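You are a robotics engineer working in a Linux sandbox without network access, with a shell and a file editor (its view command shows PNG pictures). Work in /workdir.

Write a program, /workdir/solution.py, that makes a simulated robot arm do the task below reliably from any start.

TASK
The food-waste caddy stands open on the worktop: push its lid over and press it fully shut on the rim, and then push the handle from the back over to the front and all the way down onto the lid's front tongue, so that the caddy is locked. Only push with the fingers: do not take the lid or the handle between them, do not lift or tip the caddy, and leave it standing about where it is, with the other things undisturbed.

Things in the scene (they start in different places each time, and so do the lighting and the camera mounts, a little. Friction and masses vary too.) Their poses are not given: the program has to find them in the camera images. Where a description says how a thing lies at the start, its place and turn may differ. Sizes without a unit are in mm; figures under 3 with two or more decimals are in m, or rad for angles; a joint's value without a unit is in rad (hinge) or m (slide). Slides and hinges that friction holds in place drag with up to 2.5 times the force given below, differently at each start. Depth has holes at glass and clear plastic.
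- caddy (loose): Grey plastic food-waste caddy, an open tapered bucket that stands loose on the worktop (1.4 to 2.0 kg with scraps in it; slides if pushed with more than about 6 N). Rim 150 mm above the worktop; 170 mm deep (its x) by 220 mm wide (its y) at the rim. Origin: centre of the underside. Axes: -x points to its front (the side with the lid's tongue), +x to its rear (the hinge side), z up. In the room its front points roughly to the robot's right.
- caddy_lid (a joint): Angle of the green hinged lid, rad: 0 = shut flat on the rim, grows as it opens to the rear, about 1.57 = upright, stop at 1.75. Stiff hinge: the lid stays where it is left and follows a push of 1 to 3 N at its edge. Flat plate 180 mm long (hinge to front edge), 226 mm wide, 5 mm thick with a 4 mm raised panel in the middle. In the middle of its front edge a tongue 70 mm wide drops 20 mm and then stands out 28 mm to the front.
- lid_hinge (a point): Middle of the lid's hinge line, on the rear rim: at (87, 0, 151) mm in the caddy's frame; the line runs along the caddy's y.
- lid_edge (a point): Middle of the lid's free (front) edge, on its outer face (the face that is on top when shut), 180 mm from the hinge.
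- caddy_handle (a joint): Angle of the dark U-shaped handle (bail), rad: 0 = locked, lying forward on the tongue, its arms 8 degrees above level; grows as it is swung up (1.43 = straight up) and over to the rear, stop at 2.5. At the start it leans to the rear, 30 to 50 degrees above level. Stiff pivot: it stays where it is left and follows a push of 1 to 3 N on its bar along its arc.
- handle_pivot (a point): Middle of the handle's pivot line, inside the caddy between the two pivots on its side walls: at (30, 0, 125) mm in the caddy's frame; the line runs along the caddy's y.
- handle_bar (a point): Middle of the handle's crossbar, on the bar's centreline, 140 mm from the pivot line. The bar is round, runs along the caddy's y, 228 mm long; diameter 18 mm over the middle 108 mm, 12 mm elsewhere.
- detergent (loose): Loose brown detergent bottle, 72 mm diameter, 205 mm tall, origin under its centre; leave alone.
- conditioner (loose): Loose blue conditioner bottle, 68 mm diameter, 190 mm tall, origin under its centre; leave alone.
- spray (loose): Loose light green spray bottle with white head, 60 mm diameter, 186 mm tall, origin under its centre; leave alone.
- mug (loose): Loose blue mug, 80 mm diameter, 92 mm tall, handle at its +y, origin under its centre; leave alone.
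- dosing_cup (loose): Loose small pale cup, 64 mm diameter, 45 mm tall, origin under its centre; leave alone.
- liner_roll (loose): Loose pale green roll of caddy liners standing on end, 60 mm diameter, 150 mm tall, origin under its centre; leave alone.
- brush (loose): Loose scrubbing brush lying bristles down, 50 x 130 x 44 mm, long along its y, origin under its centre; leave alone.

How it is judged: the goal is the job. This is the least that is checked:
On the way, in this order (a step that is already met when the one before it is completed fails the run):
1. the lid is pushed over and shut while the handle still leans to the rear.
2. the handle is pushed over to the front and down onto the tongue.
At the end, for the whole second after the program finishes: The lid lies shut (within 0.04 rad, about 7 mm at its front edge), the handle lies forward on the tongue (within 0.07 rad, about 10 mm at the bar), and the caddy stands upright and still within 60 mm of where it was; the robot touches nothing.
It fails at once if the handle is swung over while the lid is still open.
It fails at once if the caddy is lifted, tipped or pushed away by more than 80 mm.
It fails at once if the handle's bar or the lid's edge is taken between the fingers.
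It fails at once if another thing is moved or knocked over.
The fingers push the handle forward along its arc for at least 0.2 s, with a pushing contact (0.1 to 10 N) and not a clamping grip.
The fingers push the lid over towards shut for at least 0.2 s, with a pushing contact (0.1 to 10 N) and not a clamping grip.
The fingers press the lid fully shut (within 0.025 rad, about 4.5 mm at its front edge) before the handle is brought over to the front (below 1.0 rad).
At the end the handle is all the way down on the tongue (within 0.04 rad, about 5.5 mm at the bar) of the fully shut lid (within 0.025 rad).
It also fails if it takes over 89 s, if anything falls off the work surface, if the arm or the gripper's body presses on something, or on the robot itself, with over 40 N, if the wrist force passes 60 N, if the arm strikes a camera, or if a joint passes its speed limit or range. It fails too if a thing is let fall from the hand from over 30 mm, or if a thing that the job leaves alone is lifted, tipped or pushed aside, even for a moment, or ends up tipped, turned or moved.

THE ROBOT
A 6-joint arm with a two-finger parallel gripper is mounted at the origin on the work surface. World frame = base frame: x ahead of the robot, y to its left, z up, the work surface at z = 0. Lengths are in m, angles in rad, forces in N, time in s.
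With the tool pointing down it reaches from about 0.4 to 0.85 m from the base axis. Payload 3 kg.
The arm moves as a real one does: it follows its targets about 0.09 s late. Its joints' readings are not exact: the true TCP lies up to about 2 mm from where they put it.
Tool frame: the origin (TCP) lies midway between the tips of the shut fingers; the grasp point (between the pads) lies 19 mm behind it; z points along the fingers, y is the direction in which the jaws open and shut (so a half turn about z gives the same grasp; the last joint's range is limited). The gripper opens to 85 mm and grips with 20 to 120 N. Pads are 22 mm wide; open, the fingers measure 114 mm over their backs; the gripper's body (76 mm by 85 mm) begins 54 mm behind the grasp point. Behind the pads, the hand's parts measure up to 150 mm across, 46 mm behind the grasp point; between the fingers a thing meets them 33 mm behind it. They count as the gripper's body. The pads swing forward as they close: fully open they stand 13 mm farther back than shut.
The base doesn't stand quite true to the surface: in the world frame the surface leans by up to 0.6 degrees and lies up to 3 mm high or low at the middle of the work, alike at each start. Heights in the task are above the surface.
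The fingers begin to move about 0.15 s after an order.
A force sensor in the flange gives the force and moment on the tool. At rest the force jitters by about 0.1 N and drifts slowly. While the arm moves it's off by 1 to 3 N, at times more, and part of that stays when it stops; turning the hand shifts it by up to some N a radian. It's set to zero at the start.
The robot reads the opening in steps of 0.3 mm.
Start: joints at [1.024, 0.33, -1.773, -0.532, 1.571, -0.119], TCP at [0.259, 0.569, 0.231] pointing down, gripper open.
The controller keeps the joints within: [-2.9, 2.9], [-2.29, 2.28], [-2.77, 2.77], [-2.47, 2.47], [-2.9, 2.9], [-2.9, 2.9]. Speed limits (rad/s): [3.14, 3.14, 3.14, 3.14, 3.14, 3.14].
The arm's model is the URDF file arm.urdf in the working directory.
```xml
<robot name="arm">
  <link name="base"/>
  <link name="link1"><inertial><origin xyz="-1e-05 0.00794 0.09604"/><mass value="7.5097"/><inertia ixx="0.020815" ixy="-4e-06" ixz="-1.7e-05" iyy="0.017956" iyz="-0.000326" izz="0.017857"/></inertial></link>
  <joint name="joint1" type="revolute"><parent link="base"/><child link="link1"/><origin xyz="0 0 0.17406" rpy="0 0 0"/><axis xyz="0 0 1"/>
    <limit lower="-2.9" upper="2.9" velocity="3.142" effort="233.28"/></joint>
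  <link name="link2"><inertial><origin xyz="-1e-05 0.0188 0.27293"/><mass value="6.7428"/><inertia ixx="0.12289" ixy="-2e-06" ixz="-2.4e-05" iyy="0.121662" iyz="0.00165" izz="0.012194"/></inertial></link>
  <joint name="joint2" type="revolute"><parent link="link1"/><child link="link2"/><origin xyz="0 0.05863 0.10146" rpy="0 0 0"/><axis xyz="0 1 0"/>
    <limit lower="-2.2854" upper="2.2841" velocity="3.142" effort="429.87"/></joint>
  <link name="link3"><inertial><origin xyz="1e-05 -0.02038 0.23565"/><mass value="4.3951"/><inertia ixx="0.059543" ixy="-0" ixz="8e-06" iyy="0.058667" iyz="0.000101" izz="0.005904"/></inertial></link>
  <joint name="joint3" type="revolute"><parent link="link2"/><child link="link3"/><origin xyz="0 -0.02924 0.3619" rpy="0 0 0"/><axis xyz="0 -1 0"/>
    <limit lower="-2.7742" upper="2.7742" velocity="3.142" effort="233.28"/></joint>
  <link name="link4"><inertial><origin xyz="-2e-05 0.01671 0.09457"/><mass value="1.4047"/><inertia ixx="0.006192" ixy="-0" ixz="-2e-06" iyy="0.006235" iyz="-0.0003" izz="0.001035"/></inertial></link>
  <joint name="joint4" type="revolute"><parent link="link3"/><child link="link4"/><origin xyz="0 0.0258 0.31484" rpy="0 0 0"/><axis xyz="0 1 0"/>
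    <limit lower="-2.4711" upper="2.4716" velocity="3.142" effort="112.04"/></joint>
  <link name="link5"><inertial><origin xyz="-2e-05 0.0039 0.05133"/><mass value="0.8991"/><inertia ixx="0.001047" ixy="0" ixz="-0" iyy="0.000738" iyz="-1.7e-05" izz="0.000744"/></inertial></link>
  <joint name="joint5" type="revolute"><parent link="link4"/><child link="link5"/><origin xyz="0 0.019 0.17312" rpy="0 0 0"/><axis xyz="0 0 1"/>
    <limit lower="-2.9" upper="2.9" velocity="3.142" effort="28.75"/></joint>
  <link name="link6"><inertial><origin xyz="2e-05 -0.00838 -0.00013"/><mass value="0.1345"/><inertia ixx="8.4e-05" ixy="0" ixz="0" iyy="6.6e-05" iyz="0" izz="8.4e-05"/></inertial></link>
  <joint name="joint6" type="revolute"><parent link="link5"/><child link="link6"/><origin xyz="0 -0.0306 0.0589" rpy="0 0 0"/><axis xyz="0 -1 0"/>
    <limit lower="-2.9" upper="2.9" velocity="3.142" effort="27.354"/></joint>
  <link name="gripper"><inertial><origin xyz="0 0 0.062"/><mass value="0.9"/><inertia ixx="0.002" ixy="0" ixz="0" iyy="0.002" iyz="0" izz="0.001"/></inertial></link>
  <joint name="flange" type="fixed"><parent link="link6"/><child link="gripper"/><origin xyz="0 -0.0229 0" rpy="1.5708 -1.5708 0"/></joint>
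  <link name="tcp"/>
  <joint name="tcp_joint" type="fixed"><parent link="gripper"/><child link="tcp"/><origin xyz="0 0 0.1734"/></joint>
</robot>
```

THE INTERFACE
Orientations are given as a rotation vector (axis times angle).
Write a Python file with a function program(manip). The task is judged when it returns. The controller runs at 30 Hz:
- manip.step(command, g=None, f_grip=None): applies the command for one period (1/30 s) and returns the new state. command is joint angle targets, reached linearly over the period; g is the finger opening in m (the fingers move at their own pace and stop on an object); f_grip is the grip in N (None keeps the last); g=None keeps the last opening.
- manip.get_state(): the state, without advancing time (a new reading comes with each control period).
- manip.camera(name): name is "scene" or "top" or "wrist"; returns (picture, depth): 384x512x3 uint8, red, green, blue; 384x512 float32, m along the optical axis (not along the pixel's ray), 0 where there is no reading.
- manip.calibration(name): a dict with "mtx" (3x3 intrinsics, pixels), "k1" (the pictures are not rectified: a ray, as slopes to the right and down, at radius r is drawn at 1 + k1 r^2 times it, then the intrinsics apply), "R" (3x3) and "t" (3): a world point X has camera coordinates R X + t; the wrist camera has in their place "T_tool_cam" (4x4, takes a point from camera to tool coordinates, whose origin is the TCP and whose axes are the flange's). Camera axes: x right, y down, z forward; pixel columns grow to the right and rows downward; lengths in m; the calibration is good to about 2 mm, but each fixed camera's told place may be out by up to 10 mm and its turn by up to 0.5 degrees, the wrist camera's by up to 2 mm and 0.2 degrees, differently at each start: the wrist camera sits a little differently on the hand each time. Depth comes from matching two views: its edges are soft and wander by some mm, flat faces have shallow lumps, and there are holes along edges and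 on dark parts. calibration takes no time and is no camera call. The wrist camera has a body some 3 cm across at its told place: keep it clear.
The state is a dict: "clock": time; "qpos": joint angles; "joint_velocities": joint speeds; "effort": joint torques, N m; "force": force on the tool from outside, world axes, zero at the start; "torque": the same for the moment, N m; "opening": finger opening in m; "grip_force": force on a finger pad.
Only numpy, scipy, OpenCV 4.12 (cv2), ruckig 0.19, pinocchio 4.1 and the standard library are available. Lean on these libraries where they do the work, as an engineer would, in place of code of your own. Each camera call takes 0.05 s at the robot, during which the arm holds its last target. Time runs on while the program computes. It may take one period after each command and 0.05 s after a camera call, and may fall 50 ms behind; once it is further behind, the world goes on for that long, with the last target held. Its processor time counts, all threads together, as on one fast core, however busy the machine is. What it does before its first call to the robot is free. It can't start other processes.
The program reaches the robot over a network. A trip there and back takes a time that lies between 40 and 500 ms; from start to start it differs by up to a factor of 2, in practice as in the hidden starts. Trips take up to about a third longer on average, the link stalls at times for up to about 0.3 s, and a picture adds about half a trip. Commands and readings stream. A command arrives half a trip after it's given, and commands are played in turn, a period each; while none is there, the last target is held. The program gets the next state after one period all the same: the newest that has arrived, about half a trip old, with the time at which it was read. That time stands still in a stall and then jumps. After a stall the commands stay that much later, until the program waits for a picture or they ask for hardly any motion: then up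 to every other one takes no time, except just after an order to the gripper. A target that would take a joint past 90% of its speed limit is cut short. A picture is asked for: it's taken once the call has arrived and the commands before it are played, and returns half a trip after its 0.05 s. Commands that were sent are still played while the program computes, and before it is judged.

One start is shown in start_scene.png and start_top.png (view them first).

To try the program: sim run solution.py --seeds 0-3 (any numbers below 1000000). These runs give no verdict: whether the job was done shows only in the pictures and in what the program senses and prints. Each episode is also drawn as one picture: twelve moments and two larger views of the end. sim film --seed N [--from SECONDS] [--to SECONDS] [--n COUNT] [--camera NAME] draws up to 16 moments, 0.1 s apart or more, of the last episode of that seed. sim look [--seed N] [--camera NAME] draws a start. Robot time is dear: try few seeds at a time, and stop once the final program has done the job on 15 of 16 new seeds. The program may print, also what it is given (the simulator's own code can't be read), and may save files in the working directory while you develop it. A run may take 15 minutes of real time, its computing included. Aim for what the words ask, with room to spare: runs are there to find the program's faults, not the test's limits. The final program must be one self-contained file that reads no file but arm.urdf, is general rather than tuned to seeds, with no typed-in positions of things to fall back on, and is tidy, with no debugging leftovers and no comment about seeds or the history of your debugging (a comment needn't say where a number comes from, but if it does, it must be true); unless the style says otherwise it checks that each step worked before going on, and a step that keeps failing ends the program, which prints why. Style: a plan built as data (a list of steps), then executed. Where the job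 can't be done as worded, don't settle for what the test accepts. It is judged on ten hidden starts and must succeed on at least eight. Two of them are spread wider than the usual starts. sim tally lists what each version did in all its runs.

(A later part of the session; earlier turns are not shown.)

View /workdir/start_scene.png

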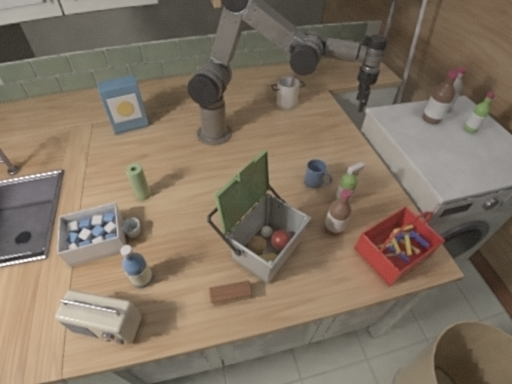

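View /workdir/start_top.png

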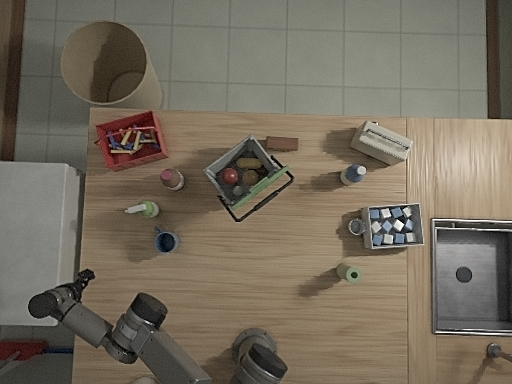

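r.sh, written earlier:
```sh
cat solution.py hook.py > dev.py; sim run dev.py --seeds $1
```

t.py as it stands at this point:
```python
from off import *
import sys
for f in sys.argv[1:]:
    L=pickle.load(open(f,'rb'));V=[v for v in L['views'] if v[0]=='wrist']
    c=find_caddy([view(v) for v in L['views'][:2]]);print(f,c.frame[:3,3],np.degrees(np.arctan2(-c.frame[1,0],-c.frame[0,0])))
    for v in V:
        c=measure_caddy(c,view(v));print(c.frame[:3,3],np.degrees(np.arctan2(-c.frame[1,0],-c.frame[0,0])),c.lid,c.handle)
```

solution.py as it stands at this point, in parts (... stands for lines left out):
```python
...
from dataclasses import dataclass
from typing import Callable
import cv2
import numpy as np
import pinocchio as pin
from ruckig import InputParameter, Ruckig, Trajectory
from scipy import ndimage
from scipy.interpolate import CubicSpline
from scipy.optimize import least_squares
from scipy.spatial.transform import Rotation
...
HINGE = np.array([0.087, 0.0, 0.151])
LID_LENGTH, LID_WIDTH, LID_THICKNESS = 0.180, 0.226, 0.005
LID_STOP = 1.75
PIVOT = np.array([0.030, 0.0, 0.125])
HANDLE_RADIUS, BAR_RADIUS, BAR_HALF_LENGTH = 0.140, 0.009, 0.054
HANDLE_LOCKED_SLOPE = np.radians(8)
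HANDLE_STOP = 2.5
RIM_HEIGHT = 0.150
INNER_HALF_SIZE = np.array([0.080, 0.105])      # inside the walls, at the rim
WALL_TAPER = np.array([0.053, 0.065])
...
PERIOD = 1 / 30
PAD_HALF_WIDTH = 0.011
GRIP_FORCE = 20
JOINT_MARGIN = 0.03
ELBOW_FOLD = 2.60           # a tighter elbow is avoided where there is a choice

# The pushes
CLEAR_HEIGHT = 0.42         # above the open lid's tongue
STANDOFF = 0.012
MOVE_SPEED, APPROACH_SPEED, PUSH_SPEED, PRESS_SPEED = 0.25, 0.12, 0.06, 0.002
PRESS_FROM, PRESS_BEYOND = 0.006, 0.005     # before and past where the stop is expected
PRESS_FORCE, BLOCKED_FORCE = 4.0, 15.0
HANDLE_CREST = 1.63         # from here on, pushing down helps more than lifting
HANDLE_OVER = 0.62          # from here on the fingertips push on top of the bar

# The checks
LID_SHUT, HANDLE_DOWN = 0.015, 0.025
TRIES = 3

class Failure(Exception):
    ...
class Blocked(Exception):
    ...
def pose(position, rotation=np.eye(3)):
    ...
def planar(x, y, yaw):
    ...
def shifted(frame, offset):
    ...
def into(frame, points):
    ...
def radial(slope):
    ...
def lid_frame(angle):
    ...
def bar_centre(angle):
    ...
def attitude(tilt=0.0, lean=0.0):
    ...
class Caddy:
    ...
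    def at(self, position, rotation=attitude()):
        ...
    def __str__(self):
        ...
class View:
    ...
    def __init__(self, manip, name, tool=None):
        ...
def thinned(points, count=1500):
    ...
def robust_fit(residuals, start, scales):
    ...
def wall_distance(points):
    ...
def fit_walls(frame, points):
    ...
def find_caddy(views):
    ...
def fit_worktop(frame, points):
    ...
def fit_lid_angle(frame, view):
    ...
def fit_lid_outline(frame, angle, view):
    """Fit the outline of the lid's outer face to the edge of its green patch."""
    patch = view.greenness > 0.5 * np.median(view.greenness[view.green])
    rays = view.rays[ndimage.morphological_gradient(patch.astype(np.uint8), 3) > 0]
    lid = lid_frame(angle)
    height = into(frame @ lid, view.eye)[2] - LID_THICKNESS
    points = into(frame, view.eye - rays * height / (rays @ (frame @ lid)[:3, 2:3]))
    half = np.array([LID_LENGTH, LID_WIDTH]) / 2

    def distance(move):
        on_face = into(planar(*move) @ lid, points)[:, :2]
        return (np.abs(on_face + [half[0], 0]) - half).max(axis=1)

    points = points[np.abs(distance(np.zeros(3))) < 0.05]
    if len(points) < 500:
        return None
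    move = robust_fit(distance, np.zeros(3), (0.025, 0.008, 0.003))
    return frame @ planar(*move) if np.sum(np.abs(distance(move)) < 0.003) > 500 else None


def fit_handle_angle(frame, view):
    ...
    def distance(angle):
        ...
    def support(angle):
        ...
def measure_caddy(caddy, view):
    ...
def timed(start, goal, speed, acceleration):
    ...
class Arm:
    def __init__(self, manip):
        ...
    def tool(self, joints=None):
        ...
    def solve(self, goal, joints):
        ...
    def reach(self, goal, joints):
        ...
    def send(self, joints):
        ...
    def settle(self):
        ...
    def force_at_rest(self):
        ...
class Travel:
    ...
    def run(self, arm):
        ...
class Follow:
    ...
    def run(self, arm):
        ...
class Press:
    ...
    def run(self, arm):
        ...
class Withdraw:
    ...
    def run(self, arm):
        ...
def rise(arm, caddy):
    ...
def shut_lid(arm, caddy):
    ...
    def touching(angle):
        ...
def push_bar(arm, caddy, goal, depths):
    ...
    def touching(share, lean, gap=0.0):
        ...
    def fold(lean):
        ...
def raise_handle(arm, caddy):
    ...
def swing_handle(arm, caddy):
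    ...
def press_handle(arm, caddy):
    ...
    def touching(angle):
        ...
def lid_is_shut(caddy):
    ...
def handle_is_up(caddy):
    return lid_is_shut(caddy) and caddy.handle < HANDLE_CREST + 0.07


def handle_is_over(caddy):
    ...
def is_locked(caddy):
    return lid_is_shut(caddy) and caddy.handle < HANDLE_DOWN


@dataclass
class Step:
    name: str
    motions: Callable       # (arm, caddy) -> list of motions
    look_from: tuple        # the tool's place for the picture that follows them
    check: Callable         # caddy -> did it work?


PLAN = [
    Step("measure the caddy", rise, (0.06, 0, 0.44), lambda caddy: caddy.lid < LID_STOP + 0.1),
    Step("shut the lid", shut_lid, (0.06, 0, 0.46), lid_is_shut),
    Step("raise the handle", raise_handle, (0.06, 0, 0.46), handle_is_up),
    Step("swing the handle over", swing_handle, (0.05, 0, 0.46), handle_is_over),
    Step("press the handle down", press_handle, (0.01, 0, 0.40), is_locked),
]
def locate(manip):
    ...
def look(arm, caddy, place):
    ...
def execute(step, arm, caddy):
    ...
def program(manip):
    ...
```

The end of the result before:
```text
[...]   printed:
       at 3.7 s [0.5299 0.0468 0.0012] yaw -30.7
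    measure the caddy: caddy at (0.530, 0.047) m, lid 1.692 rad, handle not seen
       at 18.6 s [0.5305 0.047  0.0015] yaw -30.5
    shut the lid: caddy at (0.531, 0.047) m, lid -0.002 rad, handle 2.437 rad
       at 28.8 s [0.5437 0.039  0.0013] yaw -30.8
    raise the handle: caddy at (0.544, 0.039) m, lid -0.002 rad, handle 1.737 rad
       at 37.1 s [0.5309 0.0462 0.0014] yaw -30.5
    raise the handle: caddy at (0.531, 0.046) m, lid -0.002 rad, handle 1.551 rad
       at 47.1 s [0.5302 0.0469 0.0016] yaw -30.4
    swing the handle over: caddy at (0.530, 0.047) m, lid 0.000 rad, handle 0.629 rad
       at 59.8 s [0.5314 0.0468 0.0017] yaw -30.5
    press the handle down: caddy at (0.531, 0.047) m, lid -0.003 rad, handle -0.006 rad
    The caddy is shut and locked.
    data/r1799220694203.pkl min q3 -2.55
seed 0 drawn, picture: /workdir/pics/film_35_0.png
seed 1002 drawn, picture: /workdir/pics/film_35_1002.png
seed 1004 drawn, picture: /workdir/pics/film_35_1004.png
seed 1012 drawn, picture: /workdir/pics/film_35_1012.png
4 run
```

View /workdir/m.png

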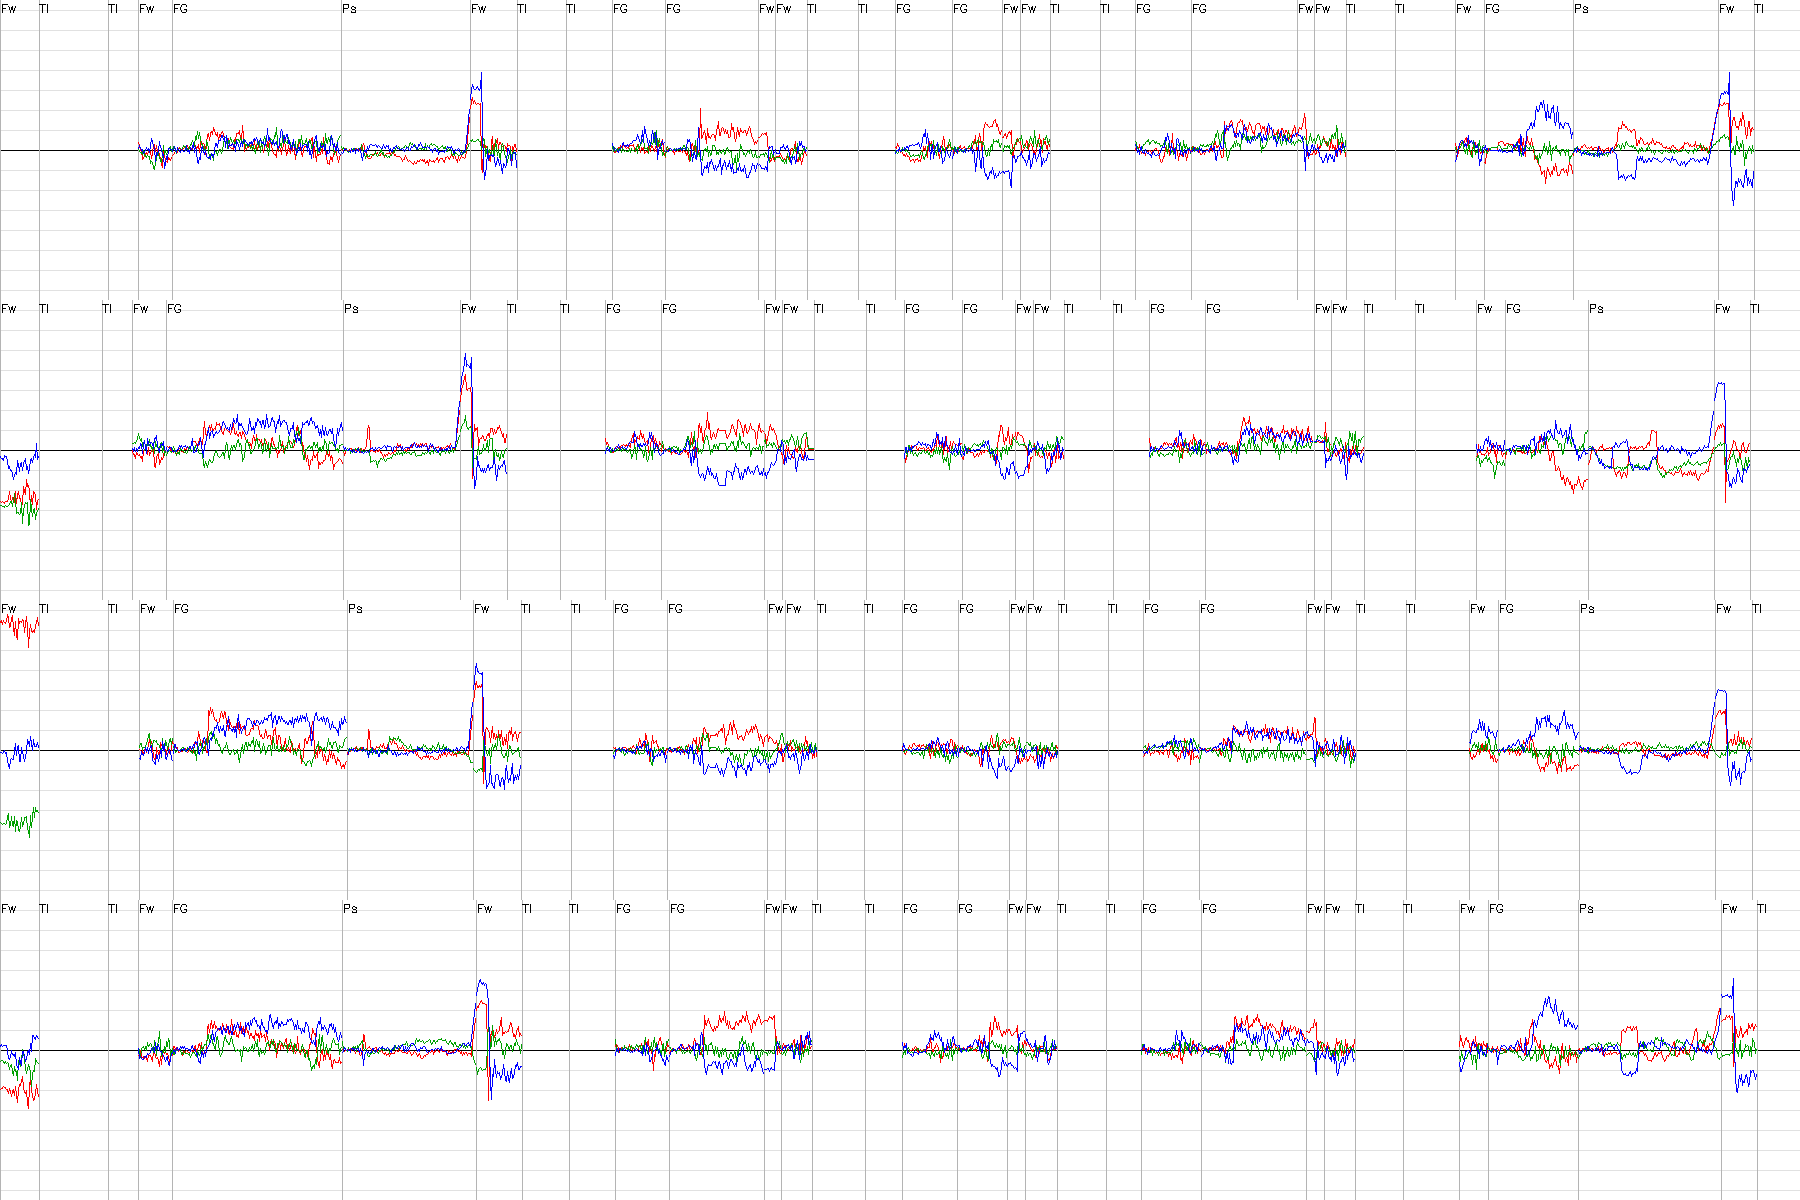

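```bash
cd /workdir; python3 - <<'E'
s=open('solution.py').read()
def rep(a,b):
    global s
    assert s.count(a)==1,a
    s=s.replace(a,b)
rep('''    """Fit the outline of the lid's outer face to the edge of its green patch."""
    patch = view.greenness > 0.5 * np.median(view.greenness[view.green])
    rays = view.rays[ndimage.morphological_gradient(patch.astype(np.uint8), 3) > 0]
    lid = lid_frame(angle)
''','''    """Fit the outline of the lid's outer face to the edge of its green patch,
    leaving out edges made by things above it."""
    lid = lid_frame(angle)
    patch = view.greenness > 0.5 * np.median(view.greenness[view.green])
    edge = ndimage.morphological_gradient(patch.astype(np.uint8), 3) > 0
    above = view.valid & (into(frame @ lid, view.points)[..., 2] > 0.025)
    rays = view.rays[edge & ~ndimage.maximum_filter(above, 9)]
''')
rep("raise_handle, (0.06, 0, 0.46)","raise_handle, (0.03, 0, 0.46)")
open('solution.py','w').write(s)
E
cat >> t.py <<'E'
E
sed -i 's/np.degrees(np.arctan2(-c.frame\[1,0\],-c.frame\[0,0\])),c.lid,c.handle/round(np.degrees(np.arctan2(-c.frame[1,0],-c.frame[0,0])),1),round(c.lid,3),c.handle and round(c.handle,3)/' t.py; python3 t.py $(ls data/r*|tail -4) $(ls data/r*|head -6|tail -3)
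```

```text
data/r1799220691826.pkl [ 0.5753 -0.0962  0.    ] -34.28299144224651
[ 0.5777 -0.0992  0.0013] -34.0 1.637 None
[ 0.5784 -0.0989  0.0019] -34.1 -0.003 2.325
[ 0.5791 -0.0999  0.0017] -33.8 -0.005 1.664
[ 0.5788 -0.1006  0.0018] -33.9 -0.003 1.552
[ 0.5793 -0.1008  0.0019] -33.7 -0.003 0.626
[ 0.5798 -0.1006  0.0021] -33.9 -0.002 -0.006
data/r1799220694203.pkl [0.5306 0.0449 0.    ] -30.495603448477862
[0.5299 0.0468 0.0012] -30.7 1.692 None
[0.5305 0.047  0.0015] -30.5 -0.002 2.437
[0.5306 0.0467 0.0014] -30.6 -0.002 1.659
[0.5306 0.0465 0.0014] -30.6 -0.002 1.549
[0.5308 0.0466 0.0016] -30.5 0.0 0.63
[0.5314 0.0467 0.0018] -30.5 -0.004 -0.006
data/r1799220695877.pkl [ 0.537  -0.0128  0.    ] 10.965753058101736
[ 0.5249 -0.0192  0.0016] 10.6 1.673 None
[ 0.5258 -0.0203  0.0021] 10.7 -0.002 2.414
[ 0.5265 -0.0194  0.0019] 10.7 -0.001 1.663
[ 0.5262 -0.0194  0.002 ] 10.8 -0.002 1.56
[ 0.5265 -0.0194  0.0022] 10.7 -0.002 0.636
[ 0.5269 -0.0195  0.0024] 10.7 -0.003 -0.005
data/r1799220696362.pkl [ 0.6106 -0.0434  0.    ] 23.982328009631633
[ 0.6151 -0.0376  0.0018] 25.4 1.649 None
[ 0.6158 -0.0382  0.0023] 25.2 -0.005 2.365
[ 0.6163 -0.037   0.0021] 25.0 -0.005 1.666
[ 0.6163 -0.0364  0.0021] 24.8 -0.005 1.553
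[ 0.6166 -0.0366  0.0023] 25.0 -0.003 0.629
[ 0.6165 -0.0379  0.0024] 25.2 -0.005 -0.007
data/r1799219723549.pkl [ 0.5712 -0.0626  0.    ] 0.30522201888535705
[ 0.5512 -0.0564  0.0009] 0.1 1.61 None
[ 0.5525 -0.0565  0.0012] -0.2 -0.003 2.155
[ 0.5528 -0.0568  0.0012] -0.6 -0.001 0.637
[ 0.5535 -0.0564  0.0016] -0.7 -0.002 -0.005
data/r1799219724352.pkl [ 0.5453 -0.0625  0.    ] -53.954909418056474
[ 0.546  -0.0514 -0.0003] -54.1 1.619 None
[ 0.5468 -0.0507  0.0002] -54.6 -0.003 2.447
[ 0.5465 -0.0517  0.0001] -54.6 0.001 0.643
[ 0.5471 -0.0522  0.0001] -54.6 -0.003 -0.005
data/r1799219728231.pkl [0.4982 0.211  0.    ] -7.856631702395218
[ 0.4953  0.1997 -0.0005] -6.7 1.604 None
[ 0.4963  0.1998 -0.0002] -6.5 0.001 2.247
[ 0.4973  0.1988 -0.0002] -6.2 0.003 0.629
[0.4976 0.1995 0.    ] -6.3 0.002 -0.003
```

```bash
cd /workdir; sed -i 's/^HANDLE_CREST = 1.63 /HANDLE_CREST = 1.61 /; s/HANDLE_CREST + 0.07/HANDLE_CREST + 0.09/' solution.py; sed -n '1,55p;365,520p' solution.py; sim run solution.py --seeds 2000-2007 | grep -v drawn
```

```text
"""Shut the caddy's lid and lock it with its handle, pushing with shut fingers.

The job is the list PLAN.  Each step turns the latest measurement of the caddy
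into a list of motions; these are run, the caddy is measured again with the
wrist camera, and the step is repeated from there if its check is not met.

Unless said otherwise, places are in the caddy's frame (x to the rear, z up).
"""
from dataclasses import dataclass
from typing import Callable

import cv2
import numpy as np
import pinocchio as pin
from ruckig import InputParameter, Ruckig, Trajectory
from scipy import ndimage
from scipy.interpolate import CubicSpline
from scipy.optimize import least_squares
from scipy.spatial.transform import Rotation

# The caddy
HINGE = np.array([0.087, 0.0, 0.151])
LID_LENGTH, LID_WIDTH, LID_THICKNESS = 0.180, 0.226, 0.005
LID_STOP = 1.75
PIVOT = np.array([0.030, 0.0, 0.125])
HANDLE_RADIUS, BAR_RADIUS, BAR_HALF_LENGTH = 0.140, 0.009, 0.054
HANDLE_LOCKED_SLOPE = np.radians(8)
HANDLE_STOP = 2.5
RIM_HEIGHT = 0.150
INNER_HALF_SIZE = np.array([0.080, 0.105])      # inside the walls, at the rim
WALL_TAPER = np.array([0.053, 0.065])

# The robot
PERIOD = 1 / 30
PAD_HALF_WIDTH = 0.011
GRIP_FORCE = 20
JOINT_MARGIN = 0.03
ELBOW_FOLD = 2.60           # a tighter elbow is avoided where there is a choice

# The pushes
CLEAR_HEIGHT = 0.42         # above the open lid's tongue
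STANDOFF = 0.012
MOVE_SPEED, APPROACH_SPEED, PUSH_SPEED, PRESS_SPEED = 0.25, 0.12, 0.06, 0.002
PRESS_FROM, PRESS_BEYOND = 0.006, 0.005     # before and past where the stop is expected
PRESS_FORCE, BLOCKED_FORCE = 4.0, 15.0
HANDLE_CREST = 1.61         # from here on, pushing down helps more than lifting
HANDLE_OVER = 0.62          # from here on the fingertips push on top of the bar

# The checks
LID_SHUT, HANDLE_DOWN = 0.015, 0.025
TRIES = 3


class Failure(Exception):
    """The job cannot go on."""

@dataclass
class Travel:
    """A free move in joint space."""
    goal: np.ndarray

    def run(self, arm):
        for joints in timed(arm.target, arm.reach(self.goal, arm.target), 1.0, 2.0):
            arm.send(joints)


@dataclass
class Follow:
    """Take the tool through poses, in straight lines; guarded, it stops if blocked."""
    poses: list
    speed: float
    guarded: bool = False

    def run(self, arm):
        path, lengths, last = [arm.target], [0.0], arm.tool()
        for goal in self.poses:
            shift = goal[:3, 3] - last[:3, 3]
            turn = pin.log3(last[:3, :3].T @ goal[:3, :3])
            length = max(np.linalg.norm(shift), 0.25 * np.linalg.norm(turn))
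            count = int(np.ceil(length / 0.005)) if length > 1e-4 else 0
            for share in np.linspace(0, 1, count + 1)[1:]:
                between = pose(last[:3, 3] + share * shift, last[:3, :3] @ pin.exp3(share * turn))
                path.append(arm.reach(between, path[-1]))
                lengths.append(lengths[-1] + length / count)
            last = goal
        if len(path) < 2:
            return
        targets = CubicSpline(lengths, path)(timed([0], lengths[-1:], self.speed, 3 * self.speed)[:, 0])
        zero = arm.force_at_rest() if self.guarded else None
        for joints in targets:
            arm.send(joints)
            if self.guarded and np.linalg.norm(arm.state["force"] - zero) > BLOCKED_FORCE:
                raise Blocked


@dataclass
class Press:
    """Creep along the fingers until they meet a firm stop."""
    distance: float

    def run(self, arm):
        zero, start = arm.force_at_rest(), arm.tool()
        along, depth = start[:3, 2], 0.0
        while depth < self.distance and (zero - arm.state["force"]) @ along < PRESS_FORCE:
            clock = arm.state["clock"]
            arm.send(arm.reach(shifted(start, depth * along), arm.target))
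            if arm.state["clock"] > clock:      # go no deeper while the link is stalled
                depth += PRESS_SPEED * PERIOD


@dataclass
class Withdraw:
    """Draw the fingers back along their own length."""
    distance: float

    def run(self, arm):
        Follow([arm.tool() @ pose([0, 0, -self.distance])], APPROACH_SPEED).run(arm)


# ------------------------------------------------------------------- steps

def rise(arm, caddy):
    tool = arm.tool()
    return [Follow([shifted(tool, [0, 0, max(0.0, CLEAR_HEIGHT - tool[2, 3])])], MOVE_SPEED)]


def shut_lid(arm, caddy):
    """Push near the free edge with the fingertips' front corner.  The contact
    creeps towards the hinge, so that friction holds the caddy down."""
    def touching(angle):
        radius = np.interp(angle, [0, LID_STOP + 0.1], [0.150, 0.171])
        corner = (lid_frame(angle) @ [-radius, 0, LID_THICKNESS, 1])[:3]
        return caddy.at(corner + [PAD_HALF_WIDTH, 0, 0])

    start = caddy.lid + 1.5 * STANDOFF / LID_LENGTH
    arc = [touching(angle) for angle in np.linspace(start, PRESS_FROM / 0.150, 40)]
    return [Travel(shifted(arc[0], [0, 0, 0.07])),
            Follow(arc[:1], APPROACH_SPEED),
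            Follow(arc[1:], PUSH_SPEED, guarded=True),
            Press(PRESS_FROM + PRESS_BEYOND),
            Withdraw(0.12)]


def push_bar(arm, caddy, goal, depths):
    """Push the bar from behind to the angle `goal` with the fingers' flat side,
    their tips going from one of `depths` below its centre to the other."""
    def touching(share, lean, gap=0.0):
        rotation = attitude(lean=lean)
        centre = bar_centre(np.interp(share, [0, 1], [caddy.handle, goal]))
        return caddy.at(centre - (BAR_RADIUS + PAD_HALF_WIDTH + gap) * rotation[:, 0]
                        + np.interp(share, [0, 1], depths) * rotation[:, 2], rotation)

    def fold(lean):
        joints = arm.solve(touching(0, lean, STANDOFF), arm.target)
        return np.inf if joints is None else max(abs(joints[2]), ELBOW_FOLD)

    # Behind the caddy the arm is folded tight; leaning the hand sideways eases it.
    lean = min(np.radians([0, 15, -15, 25, -25]), key=fold)
    behind = touching(0, lean, STANDOFF)
    return [Travel(shifted(behind, [0, 0, 0.09])),
            Follow([behind], APPROACH_SPEED, guarded=True),
            Follow([touching(share, lean) for share in np.linspace(0, 1, 25)],
                   PUSH_SPEED, guarded=True),
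            Follow([touching(1, lean, STANDOFF)], APPROACH_SPEED),
            Withdraw(0.06)]


def raise_handle(arm, caddy):
    """The fingers rise faster than the bar, so that their friction lifts it;
    a level push would slide the caddy instead."""
    return push_bar(arm, caddy, HANDLE_CREST, (0.032, 0.008))


def swing_handle(arm, caddy):
    """Over the top the fingers slide down the bar, which holds the caddy down."""
    return push_bar(arm, caddy, HANDLE_OVER, (0.010, 0.030))


def press_handle(arm, caddy):
    """Push the bar down with the fingertips, set a little to the front of it
    so that they pass the lid's edge."""
    def touching(angle):
        rotation = attitude(min(0.6 * angle, 0.4))
        return caddy.at(bar_centre(angle) - BAR_RADIUS * rotation[:, 2] + 0.004 * rotation[:, 0],
                        rotation)

    start = caddy.handle + STANDOFF / HANDLE_RADIUS
    arc = [touching(angle) for angle in np.linspace(start, PRESS_FROM / HANDLE_RADIUS, 20)]
    return [Travel(arc[0] @ pose([0, 0, -0.05])),
            Follow(arc[:1], APPROACH_SPEED),
            Follow(arc[1:], PUSH_SPEED, guarded=True),
            Press(PRESS_FROM + PRESS_BEYOND),
            Withdraw(0.08)]


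def lid_is_shut(caddy):
    return caddy.lid < LID_SHUT


def handle_is_up(caddy):
    return lid_is_shut(caddy) and caddy.handle < HANDLE_CREST + 0.09


def handle_is_over(caddy):
    return lid_is_shut(caddy) and caddy.handle < HANDLE_OVER + 0.25


def is_locked(caddy):
    return lid_is_shut(caddy) and caddy.handle < HANDLE_DOWN


seed 2000: ran (50.87 s, 0.69 s of it while the program computed)
  peaks (forces smoothed over 0.04 s; joint_speed as a share of its limit): {'wrist_N': 10.57, 'joint_speed': 0.32}
  printed:
    measure the caddy: caddy at (0.655, -0.034) m, lid 1.671 rad, handle not seen
    shut the lid: caddy at (0.655, -0.034) m, lid 0.001 rad, handle 2.229 rad
    raise the handle: caddy at (0.656, -0.033) m, lid 0.003 rad, handle 1.623 rad
    swing the handle over: caddy at (0.655, -0.034) m, lid 0.004 rad, handle 0.624 rad
    press the handle down: caddy at (0.655, -0.033) m, lid 0.001 rad, handle -0.002 rad
    The caddy is shut and locked.
seed 2001: ran (52.63 s, 0.71 s of it while the program computed)
  peaks (forces smoothed over 0.04 s; joint_speed as a share of its limit): {'wrist_N': 12.91, 'joint_speed': 0.32}
  printed:
    measure the caddy: caddy at (0.560, 0.003) m, lid 1.646 rad, handle not seen
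    shut the lid: caddy at (0.561, 0.003) m, lid -0.004 rad, handle 2.254 rad
    raise the handle: caddy at (0.561, 0.003) m, lid -0.003 rad, handle 1.637 rad
    swing the handle over: caddy at (0.561, 0.003) m, lid -0.001 rad, handle 0.646 rad
    press the handle down: caddy at (0.562, 0.003) m, lid -0.004 rad, handle -0.005 rad
    The caddy is shut and locked.
seed 2002: ran (47.83 s, 0.68 s of it while the program computed)
  peaks (forces smoothed over 0.04 s; joint_speed as a share of its limit): {'wrist_N': 8.41, 'joint_speed': 0.32}
  printed:
    measure the caddy: caddy at (0.512, 0.166) m, lid 1.684 rad, handle not seen
    shut the lid: caddy at (0.512, 0.167) m, lid 0.007 rad, handle 2.188 rad
    raise the handle: caddy at (0.514, 0.165) m, lid 0.006 rad, handle 1.628 rad
    swing the handle over: caddy at (0.514, 0.165) m, lid 0.010 rad, handle 0.615 rad
    press the handle down: caddy at (0.514, 0.165) m, lid 0.005 rad, handle 0.000 rad
    The caddy is shut and locked.
seed 2003: ran (48.91 s, 0.82 s of it while the program computed)
  peaks (forces smoothed over 0.04 s; joint_speed as a share of its limit): {'wrist_N': 13.52, 'joint_speed': 0.32}
  printed:
    measure the caddy: caddy at (0.615, 0.000) m, lid 1.635 rad, handle not seen
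    shut the lid: caddy at (0.616, -0.000) m, lid 0.001 rad, handle 2.274 rad
    raise the handle: caddy at (0.618, -0.001) m, lid 0.002 rad, handle 1.637 rad
    swing the handle over: caddy at (0.617, -0.001) m, lid 0.003 rad, handle 0.636 rad
    press the handle down: caddy at (0.616, -0.001) m, lid 0.002 rad, handle -0.003 rad
    The caddy is shut and locked.
seed 2004: ran (48.13 s, 0.7 s of it while the program computed)
  peaks (forces smoothed over 0.04 s; joint_speed as a share of its limit): {'wrist_N': 12.2, 'joint_speed': 0.32}
  printed:
    measure the caddy: caddy at (0.516, -0.027) m, lid 1.666 rad, handle not seen
    shut the lid: caddy at (0.517, -0.027) m, lid 0.002 rad, handle 2.162 rad
    raise the handle: caddy at (0.518, -0.026) m, lid 0.001 rad, handle 1.626 rad
    swing the handle over: caddy at (0.517, -0.027) m, lid 0.003 rad, handle 0.623 rad
    press the handle down: caddy at (0.518, -0.026) m, lid 0.002 rad, handle -0.002 rad
    The caddy is shut and locked.
seed 2005: ran (48.31 s, 0.7 s of it while the program computed)
  peaks (forces smoothed over 0.04 s; joint_speed as a share of its limit): {'wrist_N': 11.17, 'joint_speed': 0.32}
  printed:
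    measure the caddy: caddy at (0.658, -0.034) m, lid 1.601 rad, handle not seen
    shut the lid: caddy at (0.658, -0.034) m, lid 0.006 rad, handle 2.329 rad
    raise the handle: caddy at (0.659, -0.032) m, lid 0.007 rad, handle 1.619 rad
    swing the handle over: caddy at (0.659, -0.033) m, lid 0.008 rad, handle 0.625 rad
    press the handle down: caddy at (0.659, -0.033) m, lid 0.006 rad, handle 0.000 rad
    The caddy is shut and locked.
seed 2006: ran (52.3 s, 0.79 s of it while the program computed)
  peaks (forces smoothed over 0.04 s; joint_speed as a share of its limit): {'wrist_N': 11.9, 'joint_speed': 0.32}
  printed:
    measure the caddy: caddy at (0.592, 0.080) m, lid 1.632 rad, handle not seen
    shut the lid: caddy at (0.592, 0.080) m, lid 0.000 rad, handle 2.451 rad
    raise the handle: caddy at (0.593, 0.080) m, lid 0.001 rad, handle 1.632 rad
    swing the handle over: caddy at (0.593, 0.081) m, lid 0.002 rad, handle 0.629 rad
    press the handle down: caddy at (0.592, 0.080) m, lid 0.000 rad, handle -0.004 rad
    The caddy is shut and locked.
seed 2007: ran (54.39 s, 0.68 s of it while the program computed)
  peaks (forces smoothed over 0.04 s; joint_speed as a share of its limit): {'wrist_N': 12.25, 'joint_speed': 0.32}
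  printed:
    measure the caddy: caddy at (0.556, 0.083) m, lid 1.624 rad, handle not seen
    shut the lid: caddy at (0.558, 0.082) m, lid -0.007 rad, handle 2.346 rad
    raise the handle: caddy at (0.558, 0.083) m, lid -0.005 rad, handle 1.642 rad
    swing the handle over: caddy at (0.559, 0.083) m, lid -0.004 rad, handle 0.629 rad
    press the handle down: caddy at (0.560, 0.084) m, lid -0.006 rad, handle -0.009 rad
    The caddy is shut and locked.
8 run
```

```bash
cd /workdir; sim run solution.py --seeds 2008-2015 | grep -v drawn; python3 - <<'E'
import cv2,glob,numpy as np
o=[]
for s in range(2000,2016):
    im=cv2.imread(sorted(glob.glob(f'pics/film_*_{s}.png'))[-1])
    a=im[:225,:300];b=im[450:675,900:1200];w=cv2.resize(im[675:,:600],(300,225))
    o.append(np.hstack([a,b,w]))
cv2.imwrite('m.png',np.vstack([np.hstack(o[i*2:i*2+2]) for i in range(8)]))
E
sim tally
```

View /workdir/m.png

```text
seed 2008: ran (51.67 s, 0.63 s of it while the program computed)
  peaks (forces smoothed over 0.04 s; joint_speed as a share of its limit): {'wrist_N': 9.52, 'joint_speed': 0.32}
  printed:
    measure the caddy: caddy at (0.629, -0.034) m, lid 1.626 rad, handle not seen
    shut the lid: caddy at (0.629, -0.035) m, lid -0.002 rad, handle 2.393 rad
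    raise the handle: caddy at (0.629, -0.036) m, lid -0.003 rad, handle 1.637 rad
    swing the handle over: caddy at (0.629, -0.035) m, lid -0.001 rad, handle 0.629 rad
    press the handle down: caddy at (0.629, -0.035) m, lid -0.003 rad, handle -0.005 rad
    The caddy is shut and locked.
seed 2009: ran (52.08 s, 0.78 s of it while the program computed)
  peaks (forces smoothed over 0.04 s; joint_speed as a share of its limit): {'wrist_N': 9.94, 'joint_speed': 0.32}
  printed:
    measure the caddy: caddy at (0.637, 0.005) m, lid 1.635 rad, handle not seen
    shut the lid: caddy at (0.636, 0.005) m, lid -0.002 rad, handle 2.203 rad
    raise the handle: caddy at (0.637, 0.005) m, lid -0.003 rad, handle 1.639 rad
    swing the handle over: caddy at (0.637, 0.006) m, lid -0.000 rad, handle 0.642 rad
    press the handle down: caddy at (0.636, 0.005) m, lid -0.001 rad, handle -0.006 rad
    The caddy is shut and locked.
seed 2010: ran (53.56 s, 0.84 s of it while the program computed)
  peaks (forces smoothed over 0.04 s; joint_speed as a share of its limit): {'wrist_N': 11.17, 'joint_speed': 0.32}
  printed:
    measure the caddy: caddy at (0.611, 0.129) m, lid 1.695 rad, handle not seen
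    shut the lid: caddy at (0.613, 0.129) m, lid -0.005 rad, handle 2.308 rad
    raise the handle: caddy at (0.613, 0.128) m, lid -0.004 rad, handle 1.636 rad
    swing the handle over: caddy at (0.613, 0.129) m, lid -0.003 rad, handle 0.625 rad
    press the handle down: caddy at (0.613, 0.130) m, lid -0.004 rad, handle -0.007 rad
    The caddy is shut and locked.
seed 2011: ran (48.9 s, 0.75 s of it while the program computed)
  peaks (forces smoothed over 0.04 s; joint_speed as a share of its limit): {'wrist_N': 12.54, 'joint_speed': 0.32}
  printed:
    measure the caddy: caddy at (0.616, -0.180) m, lid 1.682 rad, handle not seen
    shut the lid: caddy at (0.616, -0.179) m, lid 0.002 rad, handle 2.265 rad
    raise the handle: caddy at (0.617, -0.182) m, lid 0.002 rad, handle 1.624 rad
    swing the handle over: caddy at (0.617, -0.182) m, lid 0.003 rad, handle 0.618 rad
    press the handle down: caddy at (0.617, -0.181) m, lid 0.003 rad, handle -0.002 rad
    The caddy is shut and locked.
seed 2012: ran (51.45 s, 0.74 s of it while the program computed)
  peaks (forces smoothed over 0.04 s; joint_speed as a share of its limit): {'wrist_N': 11.62, 'joint_speed': 0.32}
  printed:
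    measure the caddy: caddy at (0.613, -0.076) m, lid 1.698 rad, handle not seen
    shut the lid: caddy at (0.614, -0.076) m, lid 0.005 rad, handle 2.395 rad
    raise the handle: caddy at (0.615, -0.078) m, lid 0.005 rad, handle 1.627 rad
    swing the handle over: caddy at (0.614, -0.077) m, lid 0.006 rad, handle 0.636 rad
    press the handle down: caddy at (0.615, -0.077) m, lid 0.004 rad, handle 0.000 rad
    The caddy is shut and locked.
seed 2013: ran (52.54 s, 0.78 s of it while the program computed)
  peaks (forces smoothed over 0.04 s; joint_speed as a share of its limit): {'wrist_N': 12.13, 'joint_speed': 0.32}
  printed:
    measure the caddy: caddy at (0.534, -0.185) m, lid 1.702 rad, handle not seen
    shut the lid: caddy at (0.534, -0.186) m, lid -0.002 rad, handle 2.324 rad
    raise the handle: caddy at (0.536, -0.186) m, lid -0.002 rad, handle 1.625 rad
    swing the handle over: caddy at (0.535, -0.186) m, lid -0.003 rad, handle 0.617 rad
    press the handle down: caddy at (0.536, -0.186) m, lid -0.003 rad, handle -0.005 rad
    The caddy is shut and locked.
seed 2014: ran (53.83 s, 0.74 s of it while the program computed)
  peaks (forces smoothed over 0.04 s; joint_speed as a share of its limit): {'wrist_N': 11.69, 'joint_speed': 0.32}
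  printed:
    measure the caddy: caddy at (0.635, 0.120) m, lid 1.689 rad, handle not seen
    shut the lid: caddy at (0.636, 0.120) m, lid -0.006 rad, handle 2.466 rad
    raise the handle: caddy at (0.636, 0.121) m, lid -0.007 rad, handle 1.635 rad
    swing the handle over: caddy at (0.637, 0.120) m, lid -0.006 rad, handle 0.623 rad
    press the handle down: caddy at (0.637, 0.120) m, lid -0.007 rad, handle -0.007 rad
    The caddy is shut and locked.
seed 2015: ran (56.14 s, 0.68 s of it while the program computed)
  peaks (forces smoothed over 0.04 s; joint_speed as a share of its limit): {'wrist_N': 9.27, 'joint_speed': 0.32}
  printed:
    measure the caddy: caddy at (0.573, -0.139) m, lid 1.612 rad, handle not seen
    shut the lid: caddy at (0.574, -0.139) m, lid -0.009 rad, handle 2.195 rad
    raise the handle: caddy at (0.574, -0.139) m, lid -0.009 rad, handle 1.644 rad
    swing the handle over: caddy at (0.574, -0.139) m, lid -0.007 rad, handle 0.633 rad
    press the handle down: caddy at (0.576, -0.138) m, lid -0.011 rad, handle -0.011 rad
    The caddy is shut and locked.
8 run
version 1, cap.py: 1 runs, on seeds 0; peak wrist force 0 N, highest fall 0 mm, largest shift of a thing to be left alone 0 mm
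version 2, cap.py: 2 runs, on seeds 0-1; peak wrist force 1 N, highest fall 0 mm, largest shift of a thing to be left alone 0 mm
version 3, dev.py: 2 runs, on seeds 0-1; peak wrist force 12 N, highest fall 0 mm, largest shift of a thing to be left alone 15 mm
version 4, dev.py: 4 runs, on seeds 9,11,28-29; peak wrist force 12 N, highest fall 0 mm, largest shift of a thing to be left alone 1 mm
version 5, dev.py: 2 runs, on seeds 24,27; peak wrist force 11 N, highest fall 0 mm, largest shift of a thing to be left alone 4 mm
version 6, inj.py: 1 runs, on seeds 4; peak wrist force 9 N, highest fall 0 mm, largest shift of a thing to be left alone 2 mm
version 7, solution.py: 16 runs, on seeds 1000-1015; peak wrist force 16 N, highest fall 0 mm, largest shift of a thing to be left alone 118 mm
version 8, dev.py: 1 runs, on seeds 1012; peak wrist force 10 N, highest fall 0 mm, largest shift of a thing to be left alone 118 mm
version 9, dev.py: 1 runs, on seeds 1012; peak wrist force 10 N, highest fall 0 mm, largest shift of a thing to be left alone 2 mm
version 10, dev.py: 1 runs, on seeds 1012; peak wrist force 10 N, highest fall 0 mm, largest shift of a thing to be left alone 4 mm
version 11, dev.py: 4 runs, on seeds 0,1002,1004,1012; peak wrist force 12 N, highest fall 0 mm, largest shift of a thing to be left alone 1 mm
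version 12, solution.py as it stands: 16 runs, on seeds 2000-2015; peak wrist force 14 N, highest fall 0 mm, largest shift of a thing to be left alone 2 mm
```

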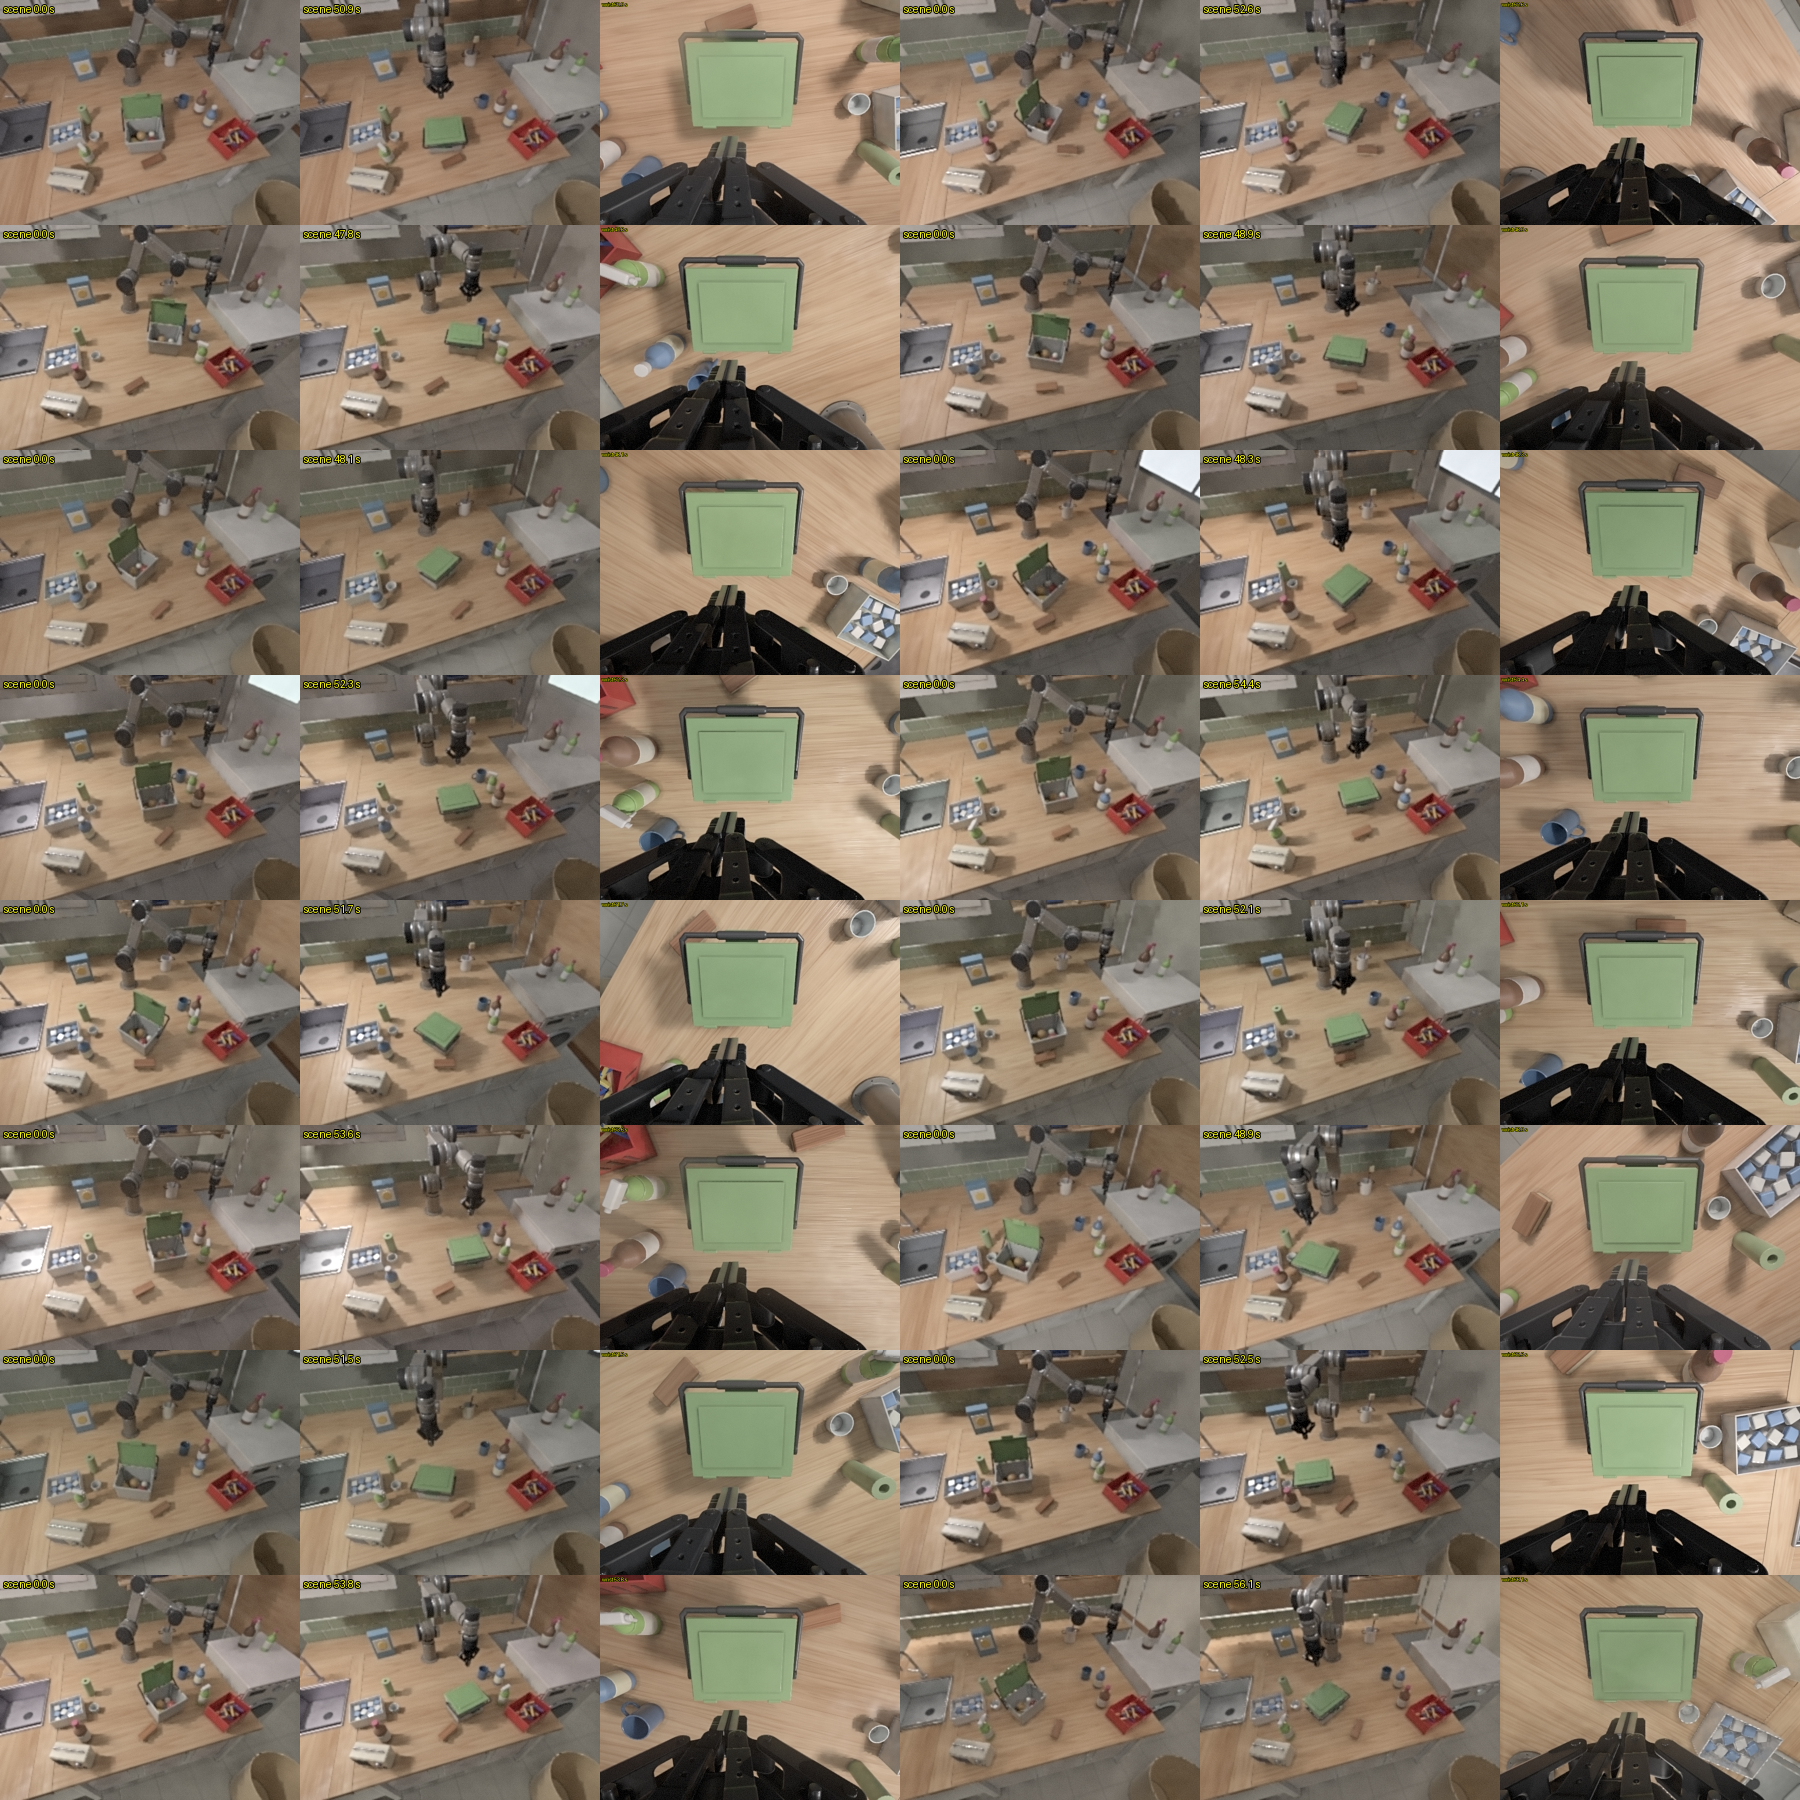

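```bash
cd /workdir; rm -rf base.py cap.py dev.py hook.py inj.py off.py plot.py r.sh reach.py t.py v.py x.py m.png m2.png m3.png data __pycache__; ls; sim tally solution.py | tail -1
```

```text
arm.urdf
pics
solution.py
start_scene.png
start_top.png
version 12, solution.py as it stands: 16 runs, on seeds 2000-2015; peak wrist force 14 N, highest fall 0 mm, largest shift of a thing to be left alone 2 mm
```

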